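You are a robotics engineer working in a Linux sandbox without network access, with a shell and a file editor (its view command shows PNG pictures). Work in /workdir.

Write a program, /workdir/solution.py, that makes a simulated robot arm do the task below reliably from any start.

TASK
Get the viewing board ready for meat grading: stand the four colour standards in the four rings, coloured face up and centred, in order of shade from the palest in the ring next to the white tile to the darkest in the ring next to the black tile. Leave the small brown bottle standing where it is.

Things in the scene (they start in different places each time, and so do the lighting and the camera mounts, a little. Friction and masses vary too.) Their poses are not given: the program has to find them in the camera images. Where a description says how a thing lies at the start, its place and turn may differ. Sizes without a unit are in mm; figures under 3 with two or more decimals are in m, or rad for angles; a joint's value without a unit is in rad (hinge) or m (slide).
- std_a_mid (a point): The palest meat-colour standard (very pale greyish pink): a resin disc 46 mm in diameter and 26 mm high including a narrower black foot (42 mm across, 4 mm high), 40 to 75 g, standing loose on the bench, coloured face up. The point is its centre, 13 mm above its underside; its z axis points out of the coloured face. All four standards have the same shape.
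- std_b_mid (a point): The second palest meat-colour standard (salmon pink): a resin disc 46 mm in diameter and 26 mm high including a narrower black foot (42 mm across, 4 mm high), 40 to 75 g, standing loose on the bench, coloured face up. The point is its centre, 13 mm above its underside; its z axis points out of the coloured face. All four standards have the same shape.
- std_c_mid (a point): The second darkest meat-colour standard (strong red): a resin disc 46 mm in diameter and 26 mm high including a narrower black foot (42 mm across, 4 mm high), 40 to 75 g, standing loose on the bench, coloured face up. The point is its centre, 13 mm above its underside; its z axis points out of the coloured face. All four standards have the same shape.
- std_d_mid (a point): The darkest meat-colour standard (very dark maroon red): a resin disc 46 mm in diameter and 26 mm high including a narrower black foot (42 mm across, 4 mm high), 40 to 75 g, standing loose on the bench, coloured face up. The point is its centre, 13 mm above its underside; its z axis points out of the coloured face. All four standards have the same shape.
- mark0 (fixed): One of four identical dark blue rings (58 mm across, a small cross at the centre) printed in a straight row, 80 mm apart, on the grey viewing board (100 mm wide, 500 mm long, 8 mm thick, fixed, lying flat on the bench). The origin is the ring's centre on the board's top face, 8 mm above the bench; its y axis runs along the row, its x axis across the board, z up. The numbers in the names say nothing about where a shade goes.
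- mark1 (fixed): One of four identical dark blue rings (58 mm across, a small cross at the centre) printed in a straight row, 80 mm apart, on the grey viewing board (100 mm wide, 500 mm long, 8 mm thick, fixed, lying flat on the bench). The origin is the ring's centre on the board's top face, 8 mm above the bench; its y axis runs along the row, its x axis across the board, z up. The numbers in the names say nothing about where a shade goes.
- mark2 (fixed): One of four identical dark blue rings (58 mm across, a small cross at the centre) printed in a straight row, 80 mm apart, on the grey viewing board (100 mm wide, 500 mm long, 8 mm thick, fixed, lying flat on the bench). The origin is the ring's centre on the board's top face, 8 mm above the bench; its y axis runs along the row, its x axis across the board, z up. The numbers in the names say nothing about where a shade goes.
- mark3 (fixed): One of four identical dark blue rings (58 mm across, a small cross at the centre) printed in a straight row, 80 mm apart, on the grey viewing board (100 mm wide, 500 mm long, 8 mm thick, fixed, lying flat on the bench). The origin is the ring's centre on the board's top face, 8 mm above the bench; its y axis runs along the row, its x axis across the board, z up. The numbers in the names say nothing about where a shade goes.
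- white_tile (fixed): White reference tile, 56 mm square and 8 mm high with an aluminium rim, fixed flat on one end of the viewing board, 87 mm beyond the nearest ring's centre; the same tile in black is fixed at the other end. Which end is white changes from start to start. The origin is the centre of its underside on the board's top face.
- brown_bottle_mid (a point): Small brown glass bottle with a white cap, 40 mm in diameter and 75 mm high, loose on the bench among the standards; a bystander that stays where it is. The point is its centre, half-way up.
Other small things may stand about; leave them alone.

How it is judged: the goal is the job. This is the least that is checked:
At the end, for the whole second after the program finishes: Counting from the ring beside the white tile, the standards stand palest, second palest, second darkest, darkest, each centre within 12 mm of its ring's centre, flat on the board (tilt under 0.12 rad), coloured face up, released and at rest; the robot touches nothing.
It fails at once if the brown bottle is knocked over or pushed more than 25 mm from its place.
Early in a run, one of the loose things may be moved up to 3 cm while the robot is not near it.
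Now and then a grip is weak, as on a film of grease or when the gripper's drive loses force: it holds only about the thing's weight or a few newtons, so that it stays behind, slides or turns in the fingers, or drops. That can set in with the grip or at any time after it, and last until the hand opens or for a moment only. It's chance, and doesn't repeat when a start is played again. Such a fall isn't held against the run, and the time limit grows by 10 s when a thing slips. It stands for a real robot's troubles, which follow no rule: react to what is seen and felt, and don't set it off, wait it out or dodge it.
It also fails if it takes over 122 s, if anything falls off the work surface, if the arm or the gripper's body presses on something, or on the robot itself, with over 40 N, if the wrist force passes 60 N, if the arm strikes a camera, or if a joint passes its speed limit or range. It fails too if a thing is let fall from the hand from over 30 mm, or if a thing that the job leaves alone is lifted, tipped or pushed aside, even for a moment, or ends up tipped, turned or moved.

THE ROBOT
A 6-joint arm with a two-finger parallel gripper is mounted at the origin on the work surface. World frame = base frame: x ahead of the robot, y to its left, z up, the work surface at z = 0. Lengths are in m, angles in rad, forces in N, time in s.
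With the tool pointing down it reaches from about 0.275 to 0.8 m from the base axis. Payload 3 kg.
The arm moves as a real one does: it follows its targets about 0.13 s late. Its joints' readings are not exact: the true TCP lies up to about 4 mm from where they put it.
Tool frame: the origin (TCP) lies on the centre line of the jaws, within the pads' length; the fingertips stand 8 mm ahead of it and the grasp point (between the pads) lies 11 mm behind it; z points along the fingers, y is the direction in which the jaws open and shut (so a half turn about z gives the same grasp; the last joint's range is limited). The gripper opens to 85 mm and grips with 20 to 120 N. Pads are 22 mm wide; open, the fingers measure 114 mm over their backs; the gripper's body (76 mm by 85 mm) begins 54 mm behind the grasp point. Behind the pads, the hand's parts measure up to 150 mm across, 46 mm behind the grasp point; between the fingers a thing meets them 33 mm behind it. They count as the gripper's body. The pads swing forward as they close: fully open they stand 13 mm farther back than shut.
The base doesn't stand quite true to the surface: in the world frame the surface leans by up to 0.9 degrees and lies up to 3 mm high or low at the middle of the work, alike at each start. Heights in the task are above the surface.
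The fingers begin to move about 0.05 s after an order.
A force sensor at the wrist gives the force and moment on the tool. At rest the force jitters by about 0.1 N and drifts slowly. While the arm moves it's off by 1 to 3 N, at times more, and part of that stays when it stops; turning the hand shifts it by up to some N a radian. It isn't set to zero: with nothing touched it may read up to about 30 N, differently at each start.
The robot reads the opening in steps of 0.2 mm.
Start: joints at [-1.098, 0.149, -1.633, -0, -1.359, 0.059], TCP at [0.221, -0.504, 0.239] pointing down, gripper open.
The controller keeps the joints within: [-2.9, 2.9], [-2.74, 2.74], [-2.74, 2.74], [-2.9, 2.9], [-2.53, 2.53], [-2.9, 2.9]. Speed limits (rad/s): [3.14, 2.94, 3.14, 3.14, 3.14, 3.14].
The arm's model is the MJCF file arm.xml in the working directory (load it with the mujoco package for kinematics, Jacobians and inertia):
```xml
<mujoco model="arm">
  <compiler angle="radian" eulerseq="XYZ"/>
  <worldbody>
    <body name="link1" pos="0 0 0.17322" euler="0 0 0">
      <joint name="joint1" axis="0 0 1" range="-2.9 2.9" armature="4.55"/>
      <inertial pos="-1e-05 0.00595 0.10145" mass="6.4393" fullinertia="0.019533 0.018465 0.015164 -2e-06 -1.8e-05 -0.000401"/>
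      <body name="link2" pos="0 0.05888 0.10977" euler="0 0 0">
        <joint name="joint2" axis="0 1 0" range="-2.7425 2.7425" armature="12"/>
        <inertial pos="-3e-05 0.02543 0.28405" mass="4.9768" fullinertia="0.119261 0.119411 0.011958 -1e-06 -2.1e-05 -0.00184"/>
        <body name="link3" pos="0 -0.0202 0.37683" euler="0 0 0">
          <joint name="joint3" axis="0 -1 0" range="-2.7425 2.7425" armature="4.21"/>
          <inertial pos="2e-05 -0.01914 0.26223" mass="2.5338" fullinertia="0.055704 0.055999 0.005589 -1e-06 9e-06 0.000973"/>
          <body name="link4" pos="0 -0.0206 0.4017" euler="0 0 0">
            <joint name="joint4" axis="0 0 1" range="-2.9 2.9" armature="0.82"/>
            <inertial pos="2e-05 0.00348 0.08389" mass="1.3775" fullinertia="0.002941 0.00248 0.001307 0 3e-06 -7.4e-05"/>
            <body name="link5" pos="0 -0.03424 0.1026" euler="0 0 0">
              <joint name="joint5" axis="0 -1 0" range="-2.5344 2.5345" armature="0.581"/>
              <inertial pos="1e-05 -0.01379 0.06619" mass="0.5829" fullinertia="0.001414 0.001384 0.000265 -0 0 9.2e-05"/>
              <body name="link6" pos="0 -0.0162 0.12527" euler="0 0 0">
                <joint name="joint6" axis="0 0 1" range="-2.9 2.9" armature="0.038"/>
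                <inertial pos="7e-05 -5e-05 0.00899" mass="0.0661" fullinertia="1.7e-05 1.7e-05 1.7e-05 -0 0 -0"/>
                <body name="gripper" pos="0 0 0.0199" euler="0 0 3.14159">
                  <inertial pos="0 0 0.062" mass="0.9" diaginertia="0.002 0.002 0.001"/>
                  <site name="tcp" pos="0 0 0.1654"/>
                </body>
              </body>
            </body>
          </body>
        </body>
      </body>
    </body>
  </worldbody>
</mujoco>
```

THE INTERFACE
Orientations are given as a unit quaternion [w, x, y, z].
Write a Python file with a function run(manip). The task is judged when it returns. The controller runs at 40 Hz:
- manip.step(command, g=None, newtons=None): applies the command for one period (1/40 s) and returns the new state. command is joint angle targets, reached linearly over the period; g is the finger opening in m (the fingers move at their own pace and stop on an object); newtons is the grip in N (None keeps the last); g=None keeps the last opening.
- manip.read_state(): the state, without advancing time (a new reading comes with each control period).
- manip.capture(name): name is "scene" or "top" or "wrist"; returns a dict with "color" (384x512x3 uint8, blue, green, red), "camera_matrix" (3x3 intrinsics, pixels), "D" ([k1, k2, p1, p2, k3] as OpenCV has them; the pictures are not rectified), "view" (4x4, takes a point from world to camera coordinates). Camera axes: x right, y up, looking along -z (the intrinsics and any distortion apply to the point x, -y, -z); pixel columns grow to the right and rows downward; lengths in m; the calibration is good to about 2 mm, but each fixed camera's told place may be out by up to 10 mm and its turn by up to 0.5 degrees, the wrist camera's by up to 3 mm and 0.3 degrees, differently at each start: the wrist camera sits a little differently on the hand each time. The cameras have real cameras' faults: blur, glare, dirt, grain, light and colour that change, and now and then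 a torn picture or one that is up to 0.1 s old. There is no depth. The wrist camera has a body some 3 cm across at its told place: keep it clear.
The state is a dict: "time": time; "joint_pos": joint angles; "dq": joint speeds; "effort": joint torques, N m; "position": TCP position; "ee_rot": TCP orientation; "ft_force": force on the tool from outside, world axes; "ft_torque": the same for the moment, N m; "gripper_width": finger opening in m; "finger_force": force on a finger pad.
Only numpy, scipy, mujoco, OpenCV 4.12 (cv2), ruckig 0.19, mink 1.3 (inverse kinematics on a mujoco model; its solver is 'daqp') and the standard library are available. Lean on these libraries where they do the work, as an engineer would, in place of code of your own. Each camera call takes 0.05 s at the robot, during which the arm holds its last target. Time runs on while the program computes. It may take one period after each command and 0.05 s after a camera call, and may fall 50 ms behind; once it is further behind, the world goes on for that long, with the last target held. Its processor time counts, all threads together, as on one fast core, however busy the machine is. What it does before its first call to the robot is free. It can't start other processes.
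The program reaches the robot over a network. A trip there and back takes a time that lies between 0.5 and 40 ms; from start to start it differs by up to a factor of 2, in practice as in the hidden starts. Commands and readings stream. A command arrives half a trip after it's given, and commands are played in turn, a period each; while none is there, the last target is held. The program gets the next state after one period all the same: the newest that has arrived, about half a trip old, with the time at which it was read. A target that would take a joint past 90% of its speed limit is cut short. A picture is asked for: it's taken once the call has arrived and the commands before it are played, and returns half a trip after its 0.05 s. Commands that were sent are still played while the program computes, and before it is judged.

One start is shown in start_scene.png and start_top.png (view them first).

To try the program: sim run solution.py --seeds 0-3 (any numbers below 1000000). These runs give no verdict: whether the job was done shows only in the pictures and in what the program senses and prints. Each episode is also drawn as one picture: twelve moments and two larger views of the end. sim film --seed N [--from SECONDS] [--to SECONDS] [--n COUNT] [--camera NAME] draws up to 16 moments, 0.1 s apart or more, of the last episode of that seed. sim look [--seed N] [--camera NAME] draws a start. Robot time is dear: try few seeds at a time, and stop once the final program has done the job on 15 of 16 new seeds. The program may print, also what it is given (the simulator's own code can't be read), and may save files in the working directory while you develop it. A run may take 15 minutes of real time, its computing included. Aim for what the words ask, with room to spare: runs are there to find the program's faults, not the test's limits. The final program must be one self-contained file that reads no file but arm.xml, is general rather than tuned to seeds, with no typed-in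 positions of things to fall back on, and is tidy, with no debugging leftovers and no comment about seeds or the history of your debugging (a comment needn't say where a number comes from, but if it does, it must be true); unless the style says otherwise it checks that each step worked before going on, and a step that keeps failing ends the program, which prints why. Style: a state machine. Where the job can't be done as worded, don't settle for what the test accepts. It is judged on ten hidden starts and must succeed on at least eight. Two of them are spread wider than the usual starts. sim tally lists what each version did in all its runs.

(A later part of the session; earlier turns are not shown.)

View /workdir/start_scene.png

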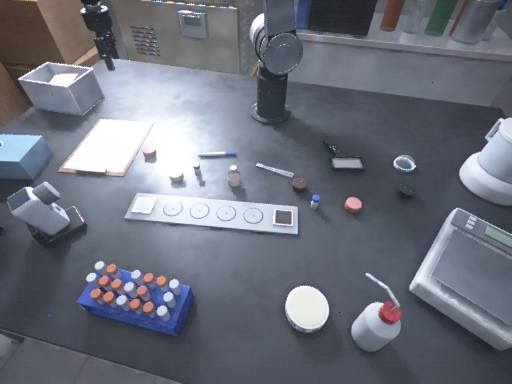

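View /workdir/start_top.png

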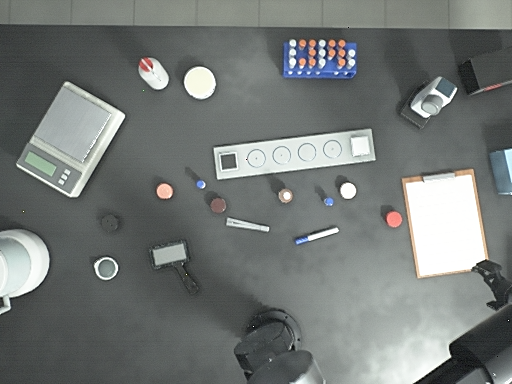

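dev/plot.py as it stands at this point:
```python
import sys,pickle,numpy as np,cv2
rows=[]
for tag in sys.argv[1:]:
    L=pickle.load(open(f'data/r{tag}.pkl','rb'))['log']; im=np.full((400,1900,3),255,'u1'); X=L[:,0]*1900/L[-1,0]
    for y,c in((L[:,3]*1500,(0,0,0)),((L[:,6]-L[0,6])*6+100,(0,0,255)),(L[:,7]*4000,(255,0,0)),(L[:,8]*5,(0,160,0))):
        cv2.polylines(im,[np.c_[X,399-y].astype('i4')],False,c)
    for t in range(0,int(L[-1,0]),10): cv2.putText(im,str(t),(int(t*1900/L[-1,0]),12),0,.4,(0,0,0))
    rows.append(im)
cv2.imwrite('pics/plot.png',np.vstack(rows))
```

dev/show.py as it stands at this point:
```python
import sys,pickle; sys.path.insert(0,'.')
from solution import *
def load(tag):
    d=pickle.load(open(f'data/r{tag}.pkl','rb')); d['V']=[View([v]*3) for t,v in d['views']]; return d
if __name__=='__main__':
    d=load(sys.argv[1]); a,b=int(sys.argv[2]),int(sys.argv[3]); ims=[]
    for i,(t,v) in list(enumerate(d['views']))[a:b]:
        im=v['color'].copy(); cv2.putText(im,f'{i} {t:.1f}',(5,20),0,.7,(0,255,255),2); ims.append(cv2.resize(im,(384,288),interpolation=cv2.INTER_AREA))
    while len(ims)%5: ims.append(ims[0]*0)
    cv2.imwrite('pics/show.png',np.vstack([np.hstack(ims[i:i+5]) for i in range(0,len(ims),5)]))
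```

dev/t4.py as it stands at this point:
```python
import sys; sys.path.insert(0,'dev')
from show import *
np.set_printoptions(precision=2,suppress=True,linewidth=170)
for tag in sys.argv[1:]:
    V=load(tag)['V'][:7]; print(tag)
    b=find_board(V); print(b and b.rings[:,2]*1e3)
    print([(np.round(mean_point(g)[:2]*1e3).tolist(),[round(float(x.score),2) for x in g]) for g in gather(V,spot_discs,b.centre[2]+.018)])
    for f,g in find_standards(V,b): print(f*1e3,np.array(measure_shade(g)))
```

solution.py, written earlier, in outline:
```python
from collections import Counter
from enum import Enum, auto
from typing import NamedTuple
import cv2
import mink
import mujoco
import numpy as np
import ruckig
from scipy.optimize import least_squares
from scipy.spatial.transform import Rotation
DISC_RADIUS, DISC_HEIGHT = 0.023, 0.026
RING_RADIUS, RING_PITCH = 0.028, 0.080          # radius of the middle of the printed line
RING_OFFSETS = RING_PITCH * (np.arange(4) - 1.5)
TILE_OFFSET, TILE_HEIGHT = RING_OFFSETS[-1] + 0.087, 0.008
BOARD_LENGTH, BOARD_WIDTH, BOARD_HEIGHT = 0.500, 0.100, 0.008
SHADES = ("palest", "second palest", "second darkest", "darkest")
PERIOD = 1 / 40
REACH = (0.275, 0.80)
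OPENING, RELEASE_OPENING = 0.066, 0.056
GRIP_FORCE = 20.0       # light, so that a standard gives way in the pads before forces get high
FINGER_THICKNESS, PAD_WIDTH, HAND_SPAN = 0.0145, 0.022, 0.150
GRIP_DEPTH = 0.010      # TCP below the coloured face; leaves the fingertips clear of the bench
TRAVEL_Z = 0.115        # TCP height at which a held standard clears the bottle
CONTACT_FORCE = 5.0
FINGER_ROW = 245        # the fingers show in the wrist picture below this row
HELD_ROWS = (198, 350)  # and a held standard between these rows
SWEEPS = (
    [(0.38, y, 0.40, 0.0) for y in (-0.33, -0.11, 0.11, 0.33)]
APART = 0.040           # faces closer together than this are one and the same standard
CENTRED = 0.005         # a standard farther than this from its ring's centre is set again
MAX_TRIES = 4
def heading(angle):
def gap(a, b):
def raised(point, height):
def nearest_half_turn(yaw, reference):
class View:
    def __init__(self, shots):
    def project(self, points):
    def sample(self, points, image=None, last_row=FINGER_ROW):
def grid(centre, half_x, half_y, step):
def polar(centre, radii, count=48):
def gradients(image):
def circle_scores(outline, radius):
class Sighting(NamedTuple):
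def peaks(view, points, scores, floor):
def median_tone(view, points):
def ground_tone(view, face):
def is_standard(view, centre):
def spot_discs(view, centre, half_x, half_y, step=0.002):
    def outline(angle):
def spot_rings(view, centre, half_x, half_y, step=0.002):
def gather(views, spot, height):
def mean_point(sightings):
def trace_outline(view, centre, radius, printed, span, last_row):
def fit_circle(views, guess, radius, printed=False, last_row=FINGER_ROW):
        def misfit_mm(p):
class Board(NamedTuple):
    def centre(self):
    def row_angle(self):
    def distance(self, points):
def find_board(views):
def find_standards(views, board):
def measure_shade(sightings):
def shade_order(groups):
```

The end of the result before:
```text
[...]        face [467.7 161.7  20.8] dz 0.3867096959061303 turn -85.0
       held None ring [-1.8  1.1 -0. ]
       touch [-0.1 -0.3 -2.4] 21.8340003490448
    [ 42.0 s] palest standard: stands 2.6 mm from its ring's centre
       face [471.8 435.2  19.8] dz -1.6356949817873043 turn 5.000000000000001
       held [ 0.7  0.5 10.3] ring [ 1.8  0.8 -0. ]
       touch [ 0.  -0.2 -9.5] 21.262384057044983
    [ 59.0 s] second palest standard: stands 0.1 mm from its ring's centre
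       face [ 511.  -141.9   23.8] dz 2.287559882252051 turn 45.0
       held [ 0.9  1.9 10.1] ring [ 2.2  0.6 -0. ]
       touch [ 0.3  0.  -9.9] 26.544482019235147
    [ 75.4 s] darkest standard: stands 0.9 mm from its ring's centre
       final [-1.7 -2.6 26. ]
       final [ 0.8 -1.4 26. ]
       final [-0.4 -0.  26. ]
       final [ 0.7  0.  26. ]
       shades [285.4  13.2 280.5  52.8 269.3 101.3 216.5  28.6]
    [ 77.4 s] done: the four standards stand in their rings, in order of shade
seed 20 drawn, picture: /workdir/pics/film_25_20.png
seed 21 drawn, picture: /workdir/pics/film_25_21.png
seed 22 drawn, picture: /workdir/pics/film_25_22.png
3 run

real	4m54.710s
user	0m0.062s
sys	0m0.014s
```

```bash
cd /workdir; python dev/plot.py 629785780168 629758055902 630086222591; python dev/show.py 630086222591 5 30;  python dev/t4.py 629785780168 629758055902 630086222591
```

View /workdir/pics/plot.png

View /workdir/pics/show.png

View /workdir/pics/film_25_22.png

```text
629785780168
[7.72 8.15 8.47 8.13]
[([559.0, 108.0], [0.98, 0.98, 0.96]), ([475.0, -190.0], [0.97, 0.97, 0.94]), ([347.0, 253.0], [0.87, 0.95, 0.96]), ([494.0, -182.0], [0.96, 0.97]), ([371.0, -253.0], [0.87, 0.85])]
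[557.88 108.39  24.41] [3.15 0.13]
[ 474.01 -190.78   24.25] [3.19 0.55]
[346.74 253.56  23.23] [3.11 1.13]
[ 371.71 -253.52   22.81] [2.47 0.38]
629758055902
[8.36 8.04 7.81 7.58]
[([534.0, 203.0], [0.97, 0.98, 0.98, 0.98, 0.97]), ([429.0, 220.0], [0.9, 0.98, 0.96]), ([375.0, -259.0], [0.98, 0.97]), ([495.0, -123.0], [0.83, 0.57, 0.85, 0.78]), ([476.0, -123.0], [0.84, 0.88])]
[534.64 202.96  22.8 ] [3.11 0.16]
[429.97 220.8   21.13] [2.99 1.04]
[ 374.74 -259.69   24.  ] [3.15 0.5 ]
[ 497.01 -121.39   25.95] [2.51 0.5 ]
630086222591
[5.67 5.91 5.96 5.96]
[([469.0, 160.0], [0.99, 0.98, 0.98, 0.96, 0.76]), ([515.0, -233.0], [0.98, 0.95, 0.93, 0.96]), ([509.0, -141.0], [0.89, 0.91, 0.86, 0.78, 0.85]), ([470.0, 434.0], [0.86, 0.98, 0.91]), ([478.0, 147.0], [0.91]), ([442.0, -27.0], [0.57])]
[469.16 161.07  20.37] [3.18 0.13]
[ 515.58 -233.28   22.62] [3.01 1.04]
[ 510.17 -141.13   21.55] [2.47 0.36]
[470.69 435.42  21.43] [3.16 0.53]
```

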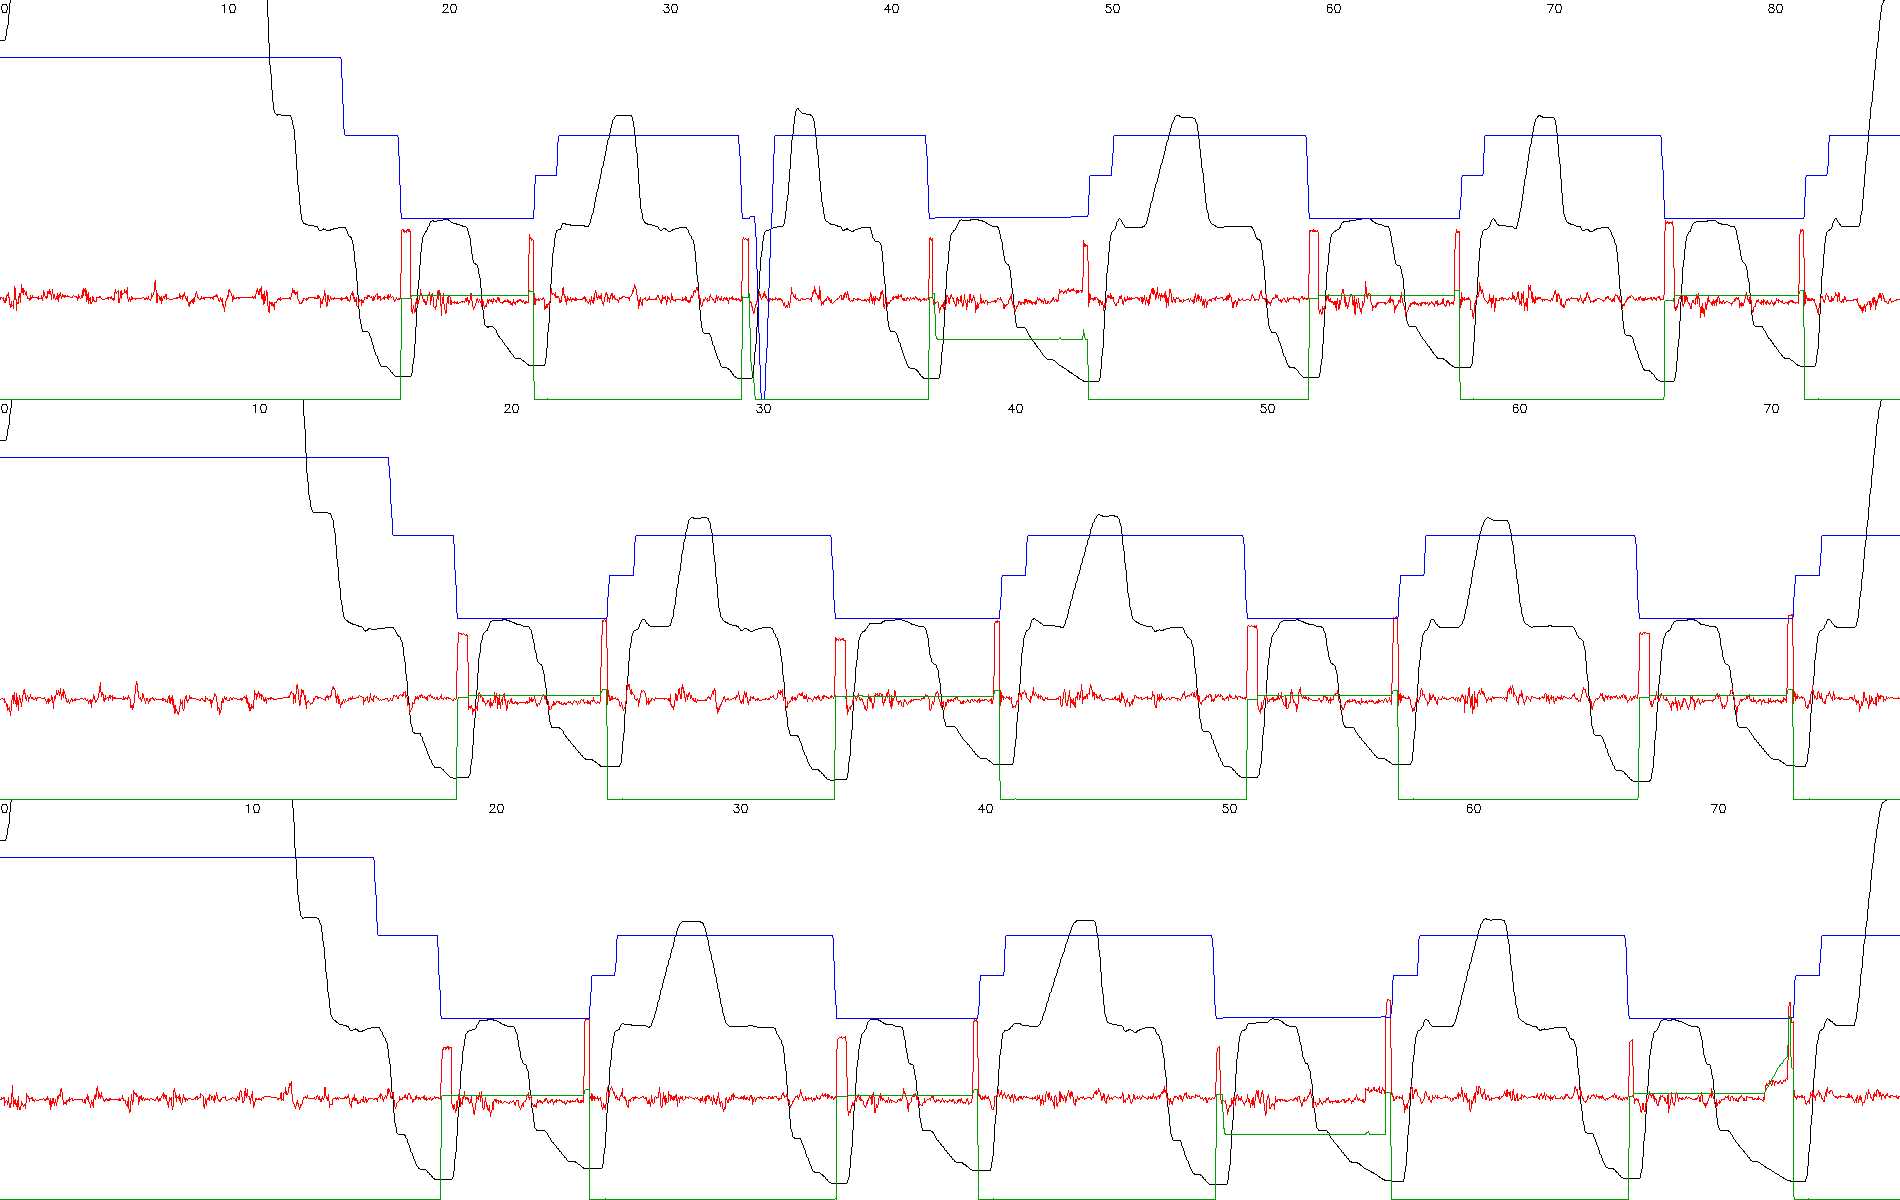

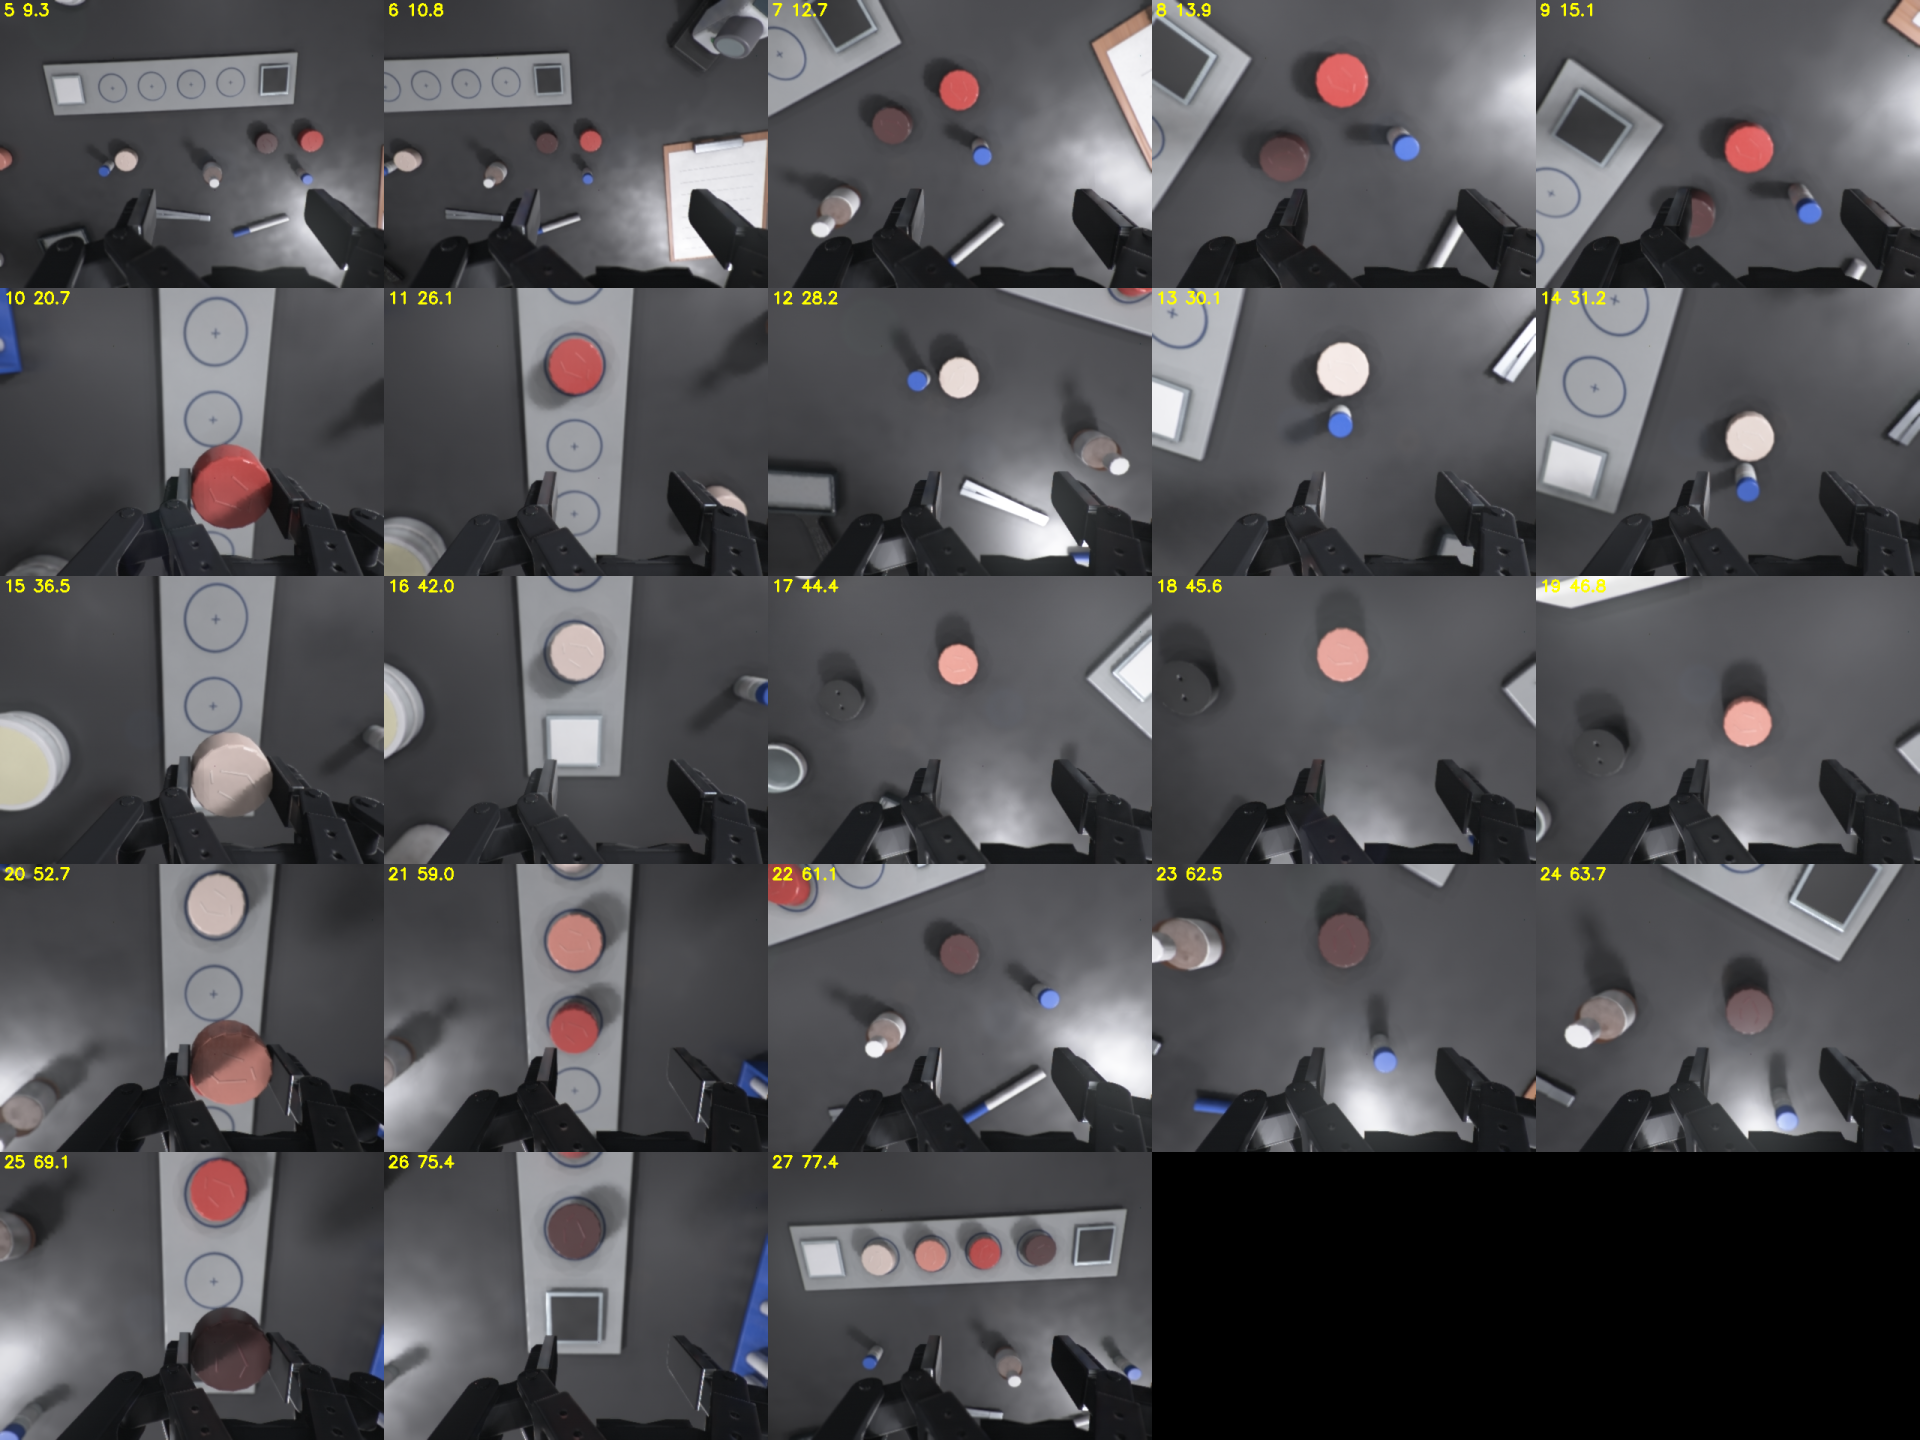

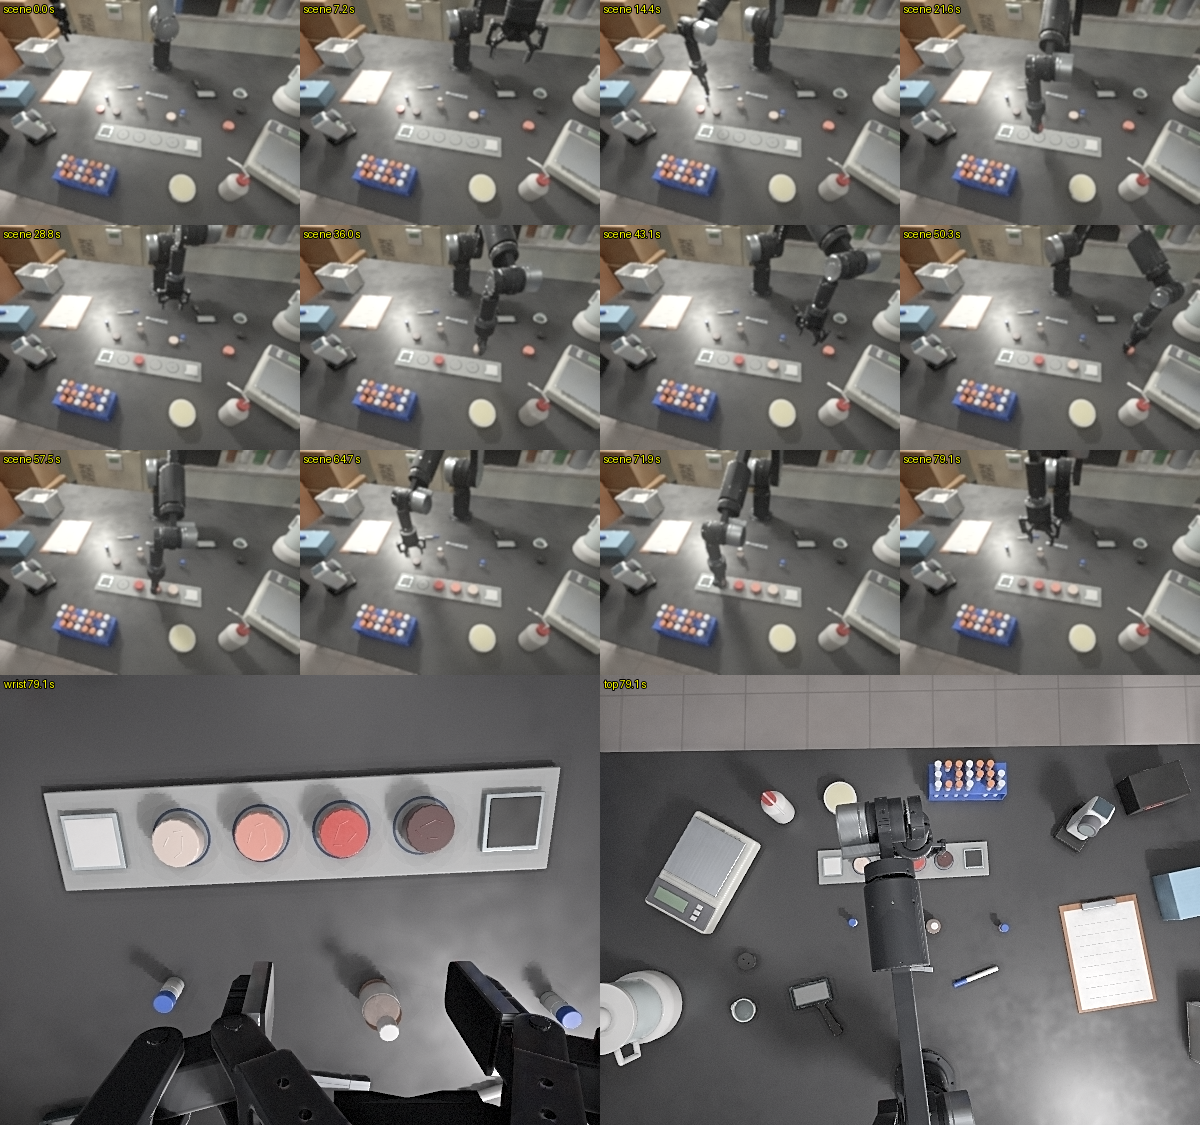

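```bash
cd /workdir; cat > dev/drop.py <<'E'

_carry=Job.carry; _done=set(); _rng=np.random.default_rng()
def _c(self):
    if self.shade in _done or len(_done)>=3: return _carry(self)
    _done.add(self.shade); arm=self.arm; st=arm.step
    ring=self.board.rings[self.shade]; at=gap(arm.pose,ring)*_rng.uniform(.15,.8); n=[0]
    def step():
        if n[0] or gap(arm.pose,ring)<at: n[0]+=1
        if n[0]==1: print('   DROP at',arm.pose[:2]*1e3)
        arm.opening=0.052 if 0<n[0]<=5 else 0.0
        st()
    arm.step=step
    p=arm.path
    def path(*a,**k):
        for q in p(*a,**k): yield q
        for _ in range(10): yield q
    arm.path=path
    lost=self.lost
    def l(): 
        del arm.step, arm.path; return lost()
    self.lost=l
    r=_carry(self); del self.lost
    if 'step' in vars(arm): del arm.step, arm.path
    return r
Job.carry=_c
E
cat solution.py dev/rec.py dev/drop.py > dev/trial_drop.py; time sim run dev/trial_drop.py --seeds 30-32 | grep -v "held\|touch\|final"
```

```text
seed 30: ran (105.92 s, 0.43 s of it while the program computed)
  peaks (forces smoothed over 0.04 s; joint_speed as a share of its limit): {'wrist_N': 13.27, 'joint_speed': 0.57}
  printed:
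    tag 983700417194
       face [ 427.1 -234.8   22.4] dz -1.6516340430955783 turn -65.0
       DROP at [ 509.6 -174.8]
    [ 21.6 s] second darkest standard: slipped out of the fingers
       face [ 585.4 -175.9   23.2] dz 0.8492100151468938 turn 14.999999999999998
    [ 38.2 s] second darkest standard: stands 1.0 mm from its ring's centre
       face [430.5 -20.4  20.9] dz -0.9285304476254266 turn -80.0
       DROP at [535.5  34. ]
    [ 49.3 s] palest standard: slipped out of the fingers
       face [563.1  39.   21.9] dz 0.9055796013160908 turn -20.0
    [ 67.2 s] palest standard: stands 2.6 mm from its ring's centre
       face [504.  146.2  19.4] dz -2.8338546748949147 turn -85.0
       DROP at [603.6 -26.3]
    [ 78.7 s] darkest standard: slipped out of the fingers
    [ 80.5 s] darkest standard: not seen where it was
    [104.2 s] darkest standard: giving up: it is nowhere to be seen standing face up
seed 31: ran (57.87 s, 0.6 s of it while the program computed)
  peaks (forces smoothed over 0.04 s; joint_speed as a share of its limit): {'wrist_N': 8.73, 'joint_speed': 0.51}
  printed:
    tag 983764494846
       face [584.5  61.1  23.1] dz 0.266432587246096 turn -5.0
       DROP at [676.1  64.8]
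    [ 30.9 s] palest standard: slipped out of the fingers
    [ 32.4 s] palest standard: not seen where it was
    [ 56.1 s] palest standard: giving up: it is nowhere to be seen standing face up
seed 32: ran (86.28 s, 2.4 s of it while the program computed)
  peaks (forces smoothed over 0.04 s; joint_speed as a share of its limit): {'wrist_N': 1.54, 'joint_speed': 0.45}
  printed:
    tag 984056895271
    [ 20.6 s] cannot find the board
    [ 42.0 s] cannot find the board
    [ 63.2 s] cannot find the board
    [ 84.3 s] giving up: cannot find the board (4 times)
seed 30 drawn, picture: /workdir/pics/film_28_30.png
seed 31 drawn, picture: /workdir/pics/film_28_31.png
seed 32 drawn, picture: /workdir/pics/film_28_32.png
3 run

real	5m32.363s
user	0m0.055s
sys	0m0.021s
```

```bash
cd /workdir; cat > dev/multi.py <<'E'
import sys; sys.path.insert(0,'dev')
from show import *
ims=[]
for a in sys.argv[1:]:
    tag,idx=a.split(':'); d=load(tag)
    for i in idx.split(','):
        t,v=d['views'][int(i)]; im=v['color'].copy(); cv2.putText(im,f'{tag[-4:]} {i} {t:.1f}',(5,20),0,.7,(0,255,255),2); ims.append(im)
while len(ims)%4: ims.append(ims[0]*0)
cv2.imwrite('pics/show.png',np.vstack([np.hstack(ims[i:i+4]) for i in range(0,len(ims),4)]))
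E
python -c "
import sys; sys.path.insert(0,'dev')
from show import *
for t in ('983700417194','983764494846'): print([(i,round(v[0])) for i,v in enumerate(load(t)['views'])])"
python dev/multi.py 983700417194:10,26,27,28 983764494846:4,5,6,12,16,17,18,19 984056895271:4,5,6,12
```

View /workdir/pics/show.png

```text
[(0, 2), (1, 3), (2, 5), (3, 6), (4, 8), (5, 9), (6, 11), (7, 13), (8, 14), (9, 16), (10, 23), (11, 25), (12, 26), (13, 27), (14, 33), (15, 38), (16, 40), (17, 42), (18, 43), (19, 51), (20, 52), (21, 54), (22, 55), (23, 61), (24, 67), (25, 69), (26, 71), (27, 72), (28, 81), (29, 82), (30, 83), (31, 85), (32, 87), (33, 88), (34, 90), (35, 91), (36, 93), (37, 95), (38, 96), (39, 97), (40, 99), (41, 101), (42, 103), (43, 104)]
[(0, 2), (1, 3), (2, 5), (3, 6), (4, 8), (5, 9), (6, 11), (7, 12), (8, 14), (9, 16), (10, 17), (11, 19), (12, 20), (13, 22), (14, 23), (15, 25), (16, 32), (17, 34), (18, 35), (19, 37), (20, 39), (21, 40), (22, 42), (23, 44), (24, 45), (25, 47), (26, 48), (27, 49), (28, 51), (29, 53), (30, 55), (31, 56)]
```

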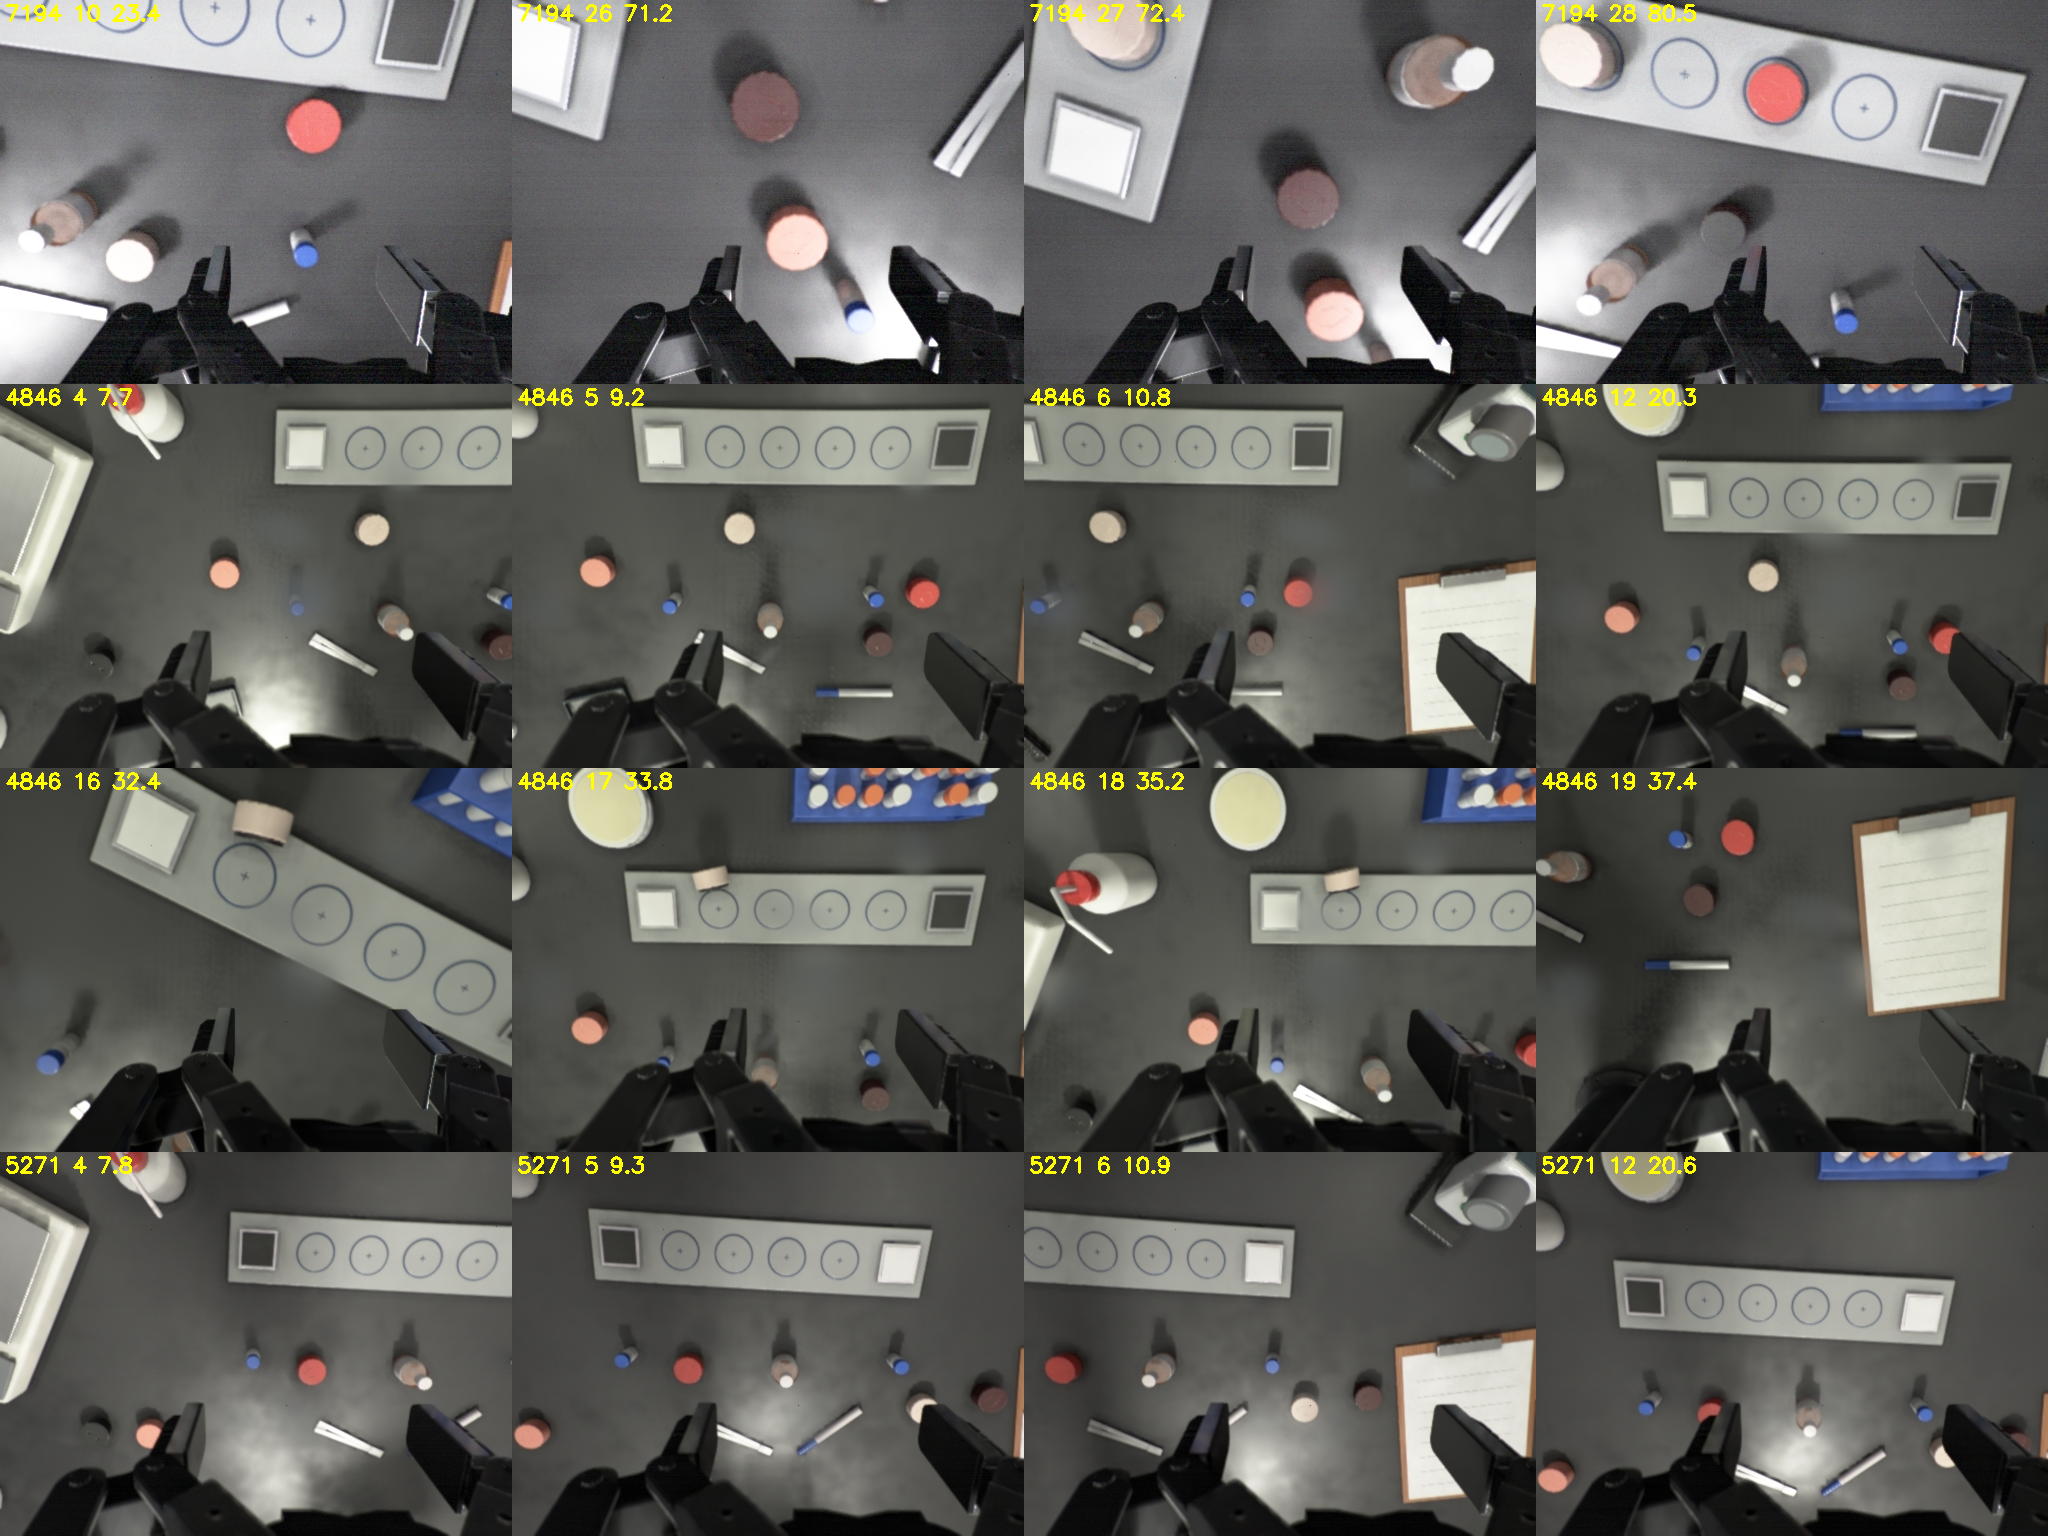

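```bash
cd /workdir; cat > dev/t6.py <<'E'
import sys; sys.path.insert(0,'dev')
from show import *
import solution as S
np.set_printoptions(precision=2,suppress=True,linewidth=170)
ls=S.least_squares; last={}
def lsq(*a,**k):
    r=ls(*a,**k); last['r']=r; return r
S.least_squares=lsq
for tag in sys.argv[1:]:
    V=load(tag)['V'][:7]; print(tag, find_board(V))
    for g in gather(V,spot_rings,.008)[:12]:
        p=mean_point(g); c=fit_circle(V,p,RING_RADIUS,True); r=last['r']
        print(p*1e3,[(V.index(x.view),np.round(x.point[:2]*1e3).tolist(),round(float(x.score),2)) for x in g],r.x*1e3,'in %.2f'%np.mean(abs(r.fun[:-2])<1.2))
E
python dev/t6.py 983764494846 984056895271
```

```text
983764494846 None
[699.97  80.11   8.  ] [(4, [698.0, 80.0], 0.68), (5, [700.0, 81.0], 0.7), (6, [702.0, 79.0], 0.69)] [700.1   80.6    6.87  27.67] in 0.66
[697.97 -79.89   8.  ] [(4, [696.0, -80.0], 0.7), (5, [698.0, -79.0], 0.7), (6, [700.0, -81.0], 0.67)] [698.5  -79.53   8.2   27.7 ] in 0.65
[699.3    0.11   8.  ] [(4, [698.0, 0.0], 0.62), (5, [700.0, 1.0], 0.66), (6, [700.0, -1.0], 0.66)] [699.26   0.48   7.49  27.71] in 0.65
[ 699.02 -159.85    8.  ] [(5, [698.0, -159.0], 0.66), (6, [700.0, -161.0], 0.67)] [ 698.46 -159.73    8.26   27.74] in 1.00
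[ 389.74 -172.51    8.  ] [(0, [391.0, -167.0], 0.44), (1, [390.0, -173.0], 0.36), (2, [388.0, -178.0], 0.38)] [ 390.86 -170.59   19.68   26.43] in 0.54
[435.54  12.94   8.  ] [(0, [439.0, 13.0], 0.27), (1, [436.0, 15.0], 0.37), (2, [434.0, 8.0], 0.37), (3, [434.0, 11.0], 0.3), (5, [432.0, 15.0], 0.26), (6, [438.0, 15.0], 0.26)] [436.43  13.7   15.38  27.15] in 0.31
[511.84 288.46   8.  ] [(2, [514.0, 290.0], 0.31), (3, [512.0, 287.0], 0.38), (4, [510.0, 288.0], 0.3)] [511.81 287.83  16.59  28.6 ] in 0.56
[ 478.05 -235.23    8.  ] [(1, [480.0, -237.0], 0.4), (2, [476.0, -234.0], 0.26)] [ 477.59 -234.73   12.77   28.79] in 0.33
[ 471.11 -247.07    8.  ] [(0, [471.0, -247.0], 0.4)] [ 472.99 -242.38    1.44   30.24] in 0.42
[344.   508.87   8.  ] [(3, [344.0, 509.0], 0.39)] [343.88 508.88  11.09  28.18] in 0.64
[582.12  62.89   8.  ] [(5, [582.0, 63.0], 0.31)] [583.72  61.58  17.38  28.96] in 0.60
984056895271 None
[641.98 -10.6    8.  ] [(4, [640.0, -10.0], 0.68), (5, [642.0, -11.0], 0.66), (6, [644.0, -11.0], 0.68)] [641.17 -10.57   8.08  27.63] in 0.59
[645.98  69.4    8.  ] [(4, [644.0, 70.0], 0.67), (5, [646.0, 69.0], 0.67), (6, [648.0, 69.0], 0.68)] [645.77  69.41   8.43  27.68] in 0.59
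[635.98 -90.6    8.  ] [(4, [634.0, -90.0], 0.67), (5, [636.0, -91.0], 0.67), (6, [638.0, -91.0], 0.67)] [636.65 -90.7    7.57  27.74] in 0.58
[649.98 149.4    8.  ] [(4, [648.0, 150.0], 0.68), (5, [650.0, 149.0], 0.68), (6, [652.0, 149.0], 0.54)] [650.23 149.31   8.24  27.6 ] in 0.59
[462.04 148.59   8.  ] [(1, [466.0, 151.0], 0.35), (2, [464.0, 146.0], 0.5), (4, [458.0, 146.0], 0.38), (5, [460.0, 151.0], 0.3)] [463.65 146.74  20.48  27.74] in 0.42
[ 413.16 -354.19    8.  ] [(0, [417.0, -353.0], 0.42), (1, [414.0, -357.0], 0.43), (6, [408.0, -353.0], 0.25)] [ 416.13 -351.69   19.61   25.62] in 0.42
[466.31 -10.15   8.  ] [(0, [469.0, -5.0], 0.28), (1, [466.0, -9.0], 0.33), (2, [466.0, -14.0], 0.29), (3, [464.0, -13.0], 0.28)] [467.12  -9.82  16.92  26.57] in 0.34
[460.   140.88   8.  ] [(3, [460.0, 141.0], 0.39)] [463.5  146.61  19.46  27.74] in 0.43
[342.   514.88   8.  ] [(3, [342.0, 515.0], 0.38)] [344.46 512.54  17.75  27.68] in 0.68
[340.   420.88   8.  ] [(3, [340.0, 421.0], 0.36)] [343.66 418.49  21.06  28.55] in 0.64
[ 392.06 -246.22    8.  ] [(1, [392.0, -249.0], 0.26), (2, [392.0, -244.0], 0.32)] [ 395.73 -238.68   30.67   27.53] in 0.30
[ 403.11 -215.06    8.  ] [(0, [403.0, -215.0], 0.3)] [ 403.15 -217.     19.12   27.6 ] in 0.40
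```

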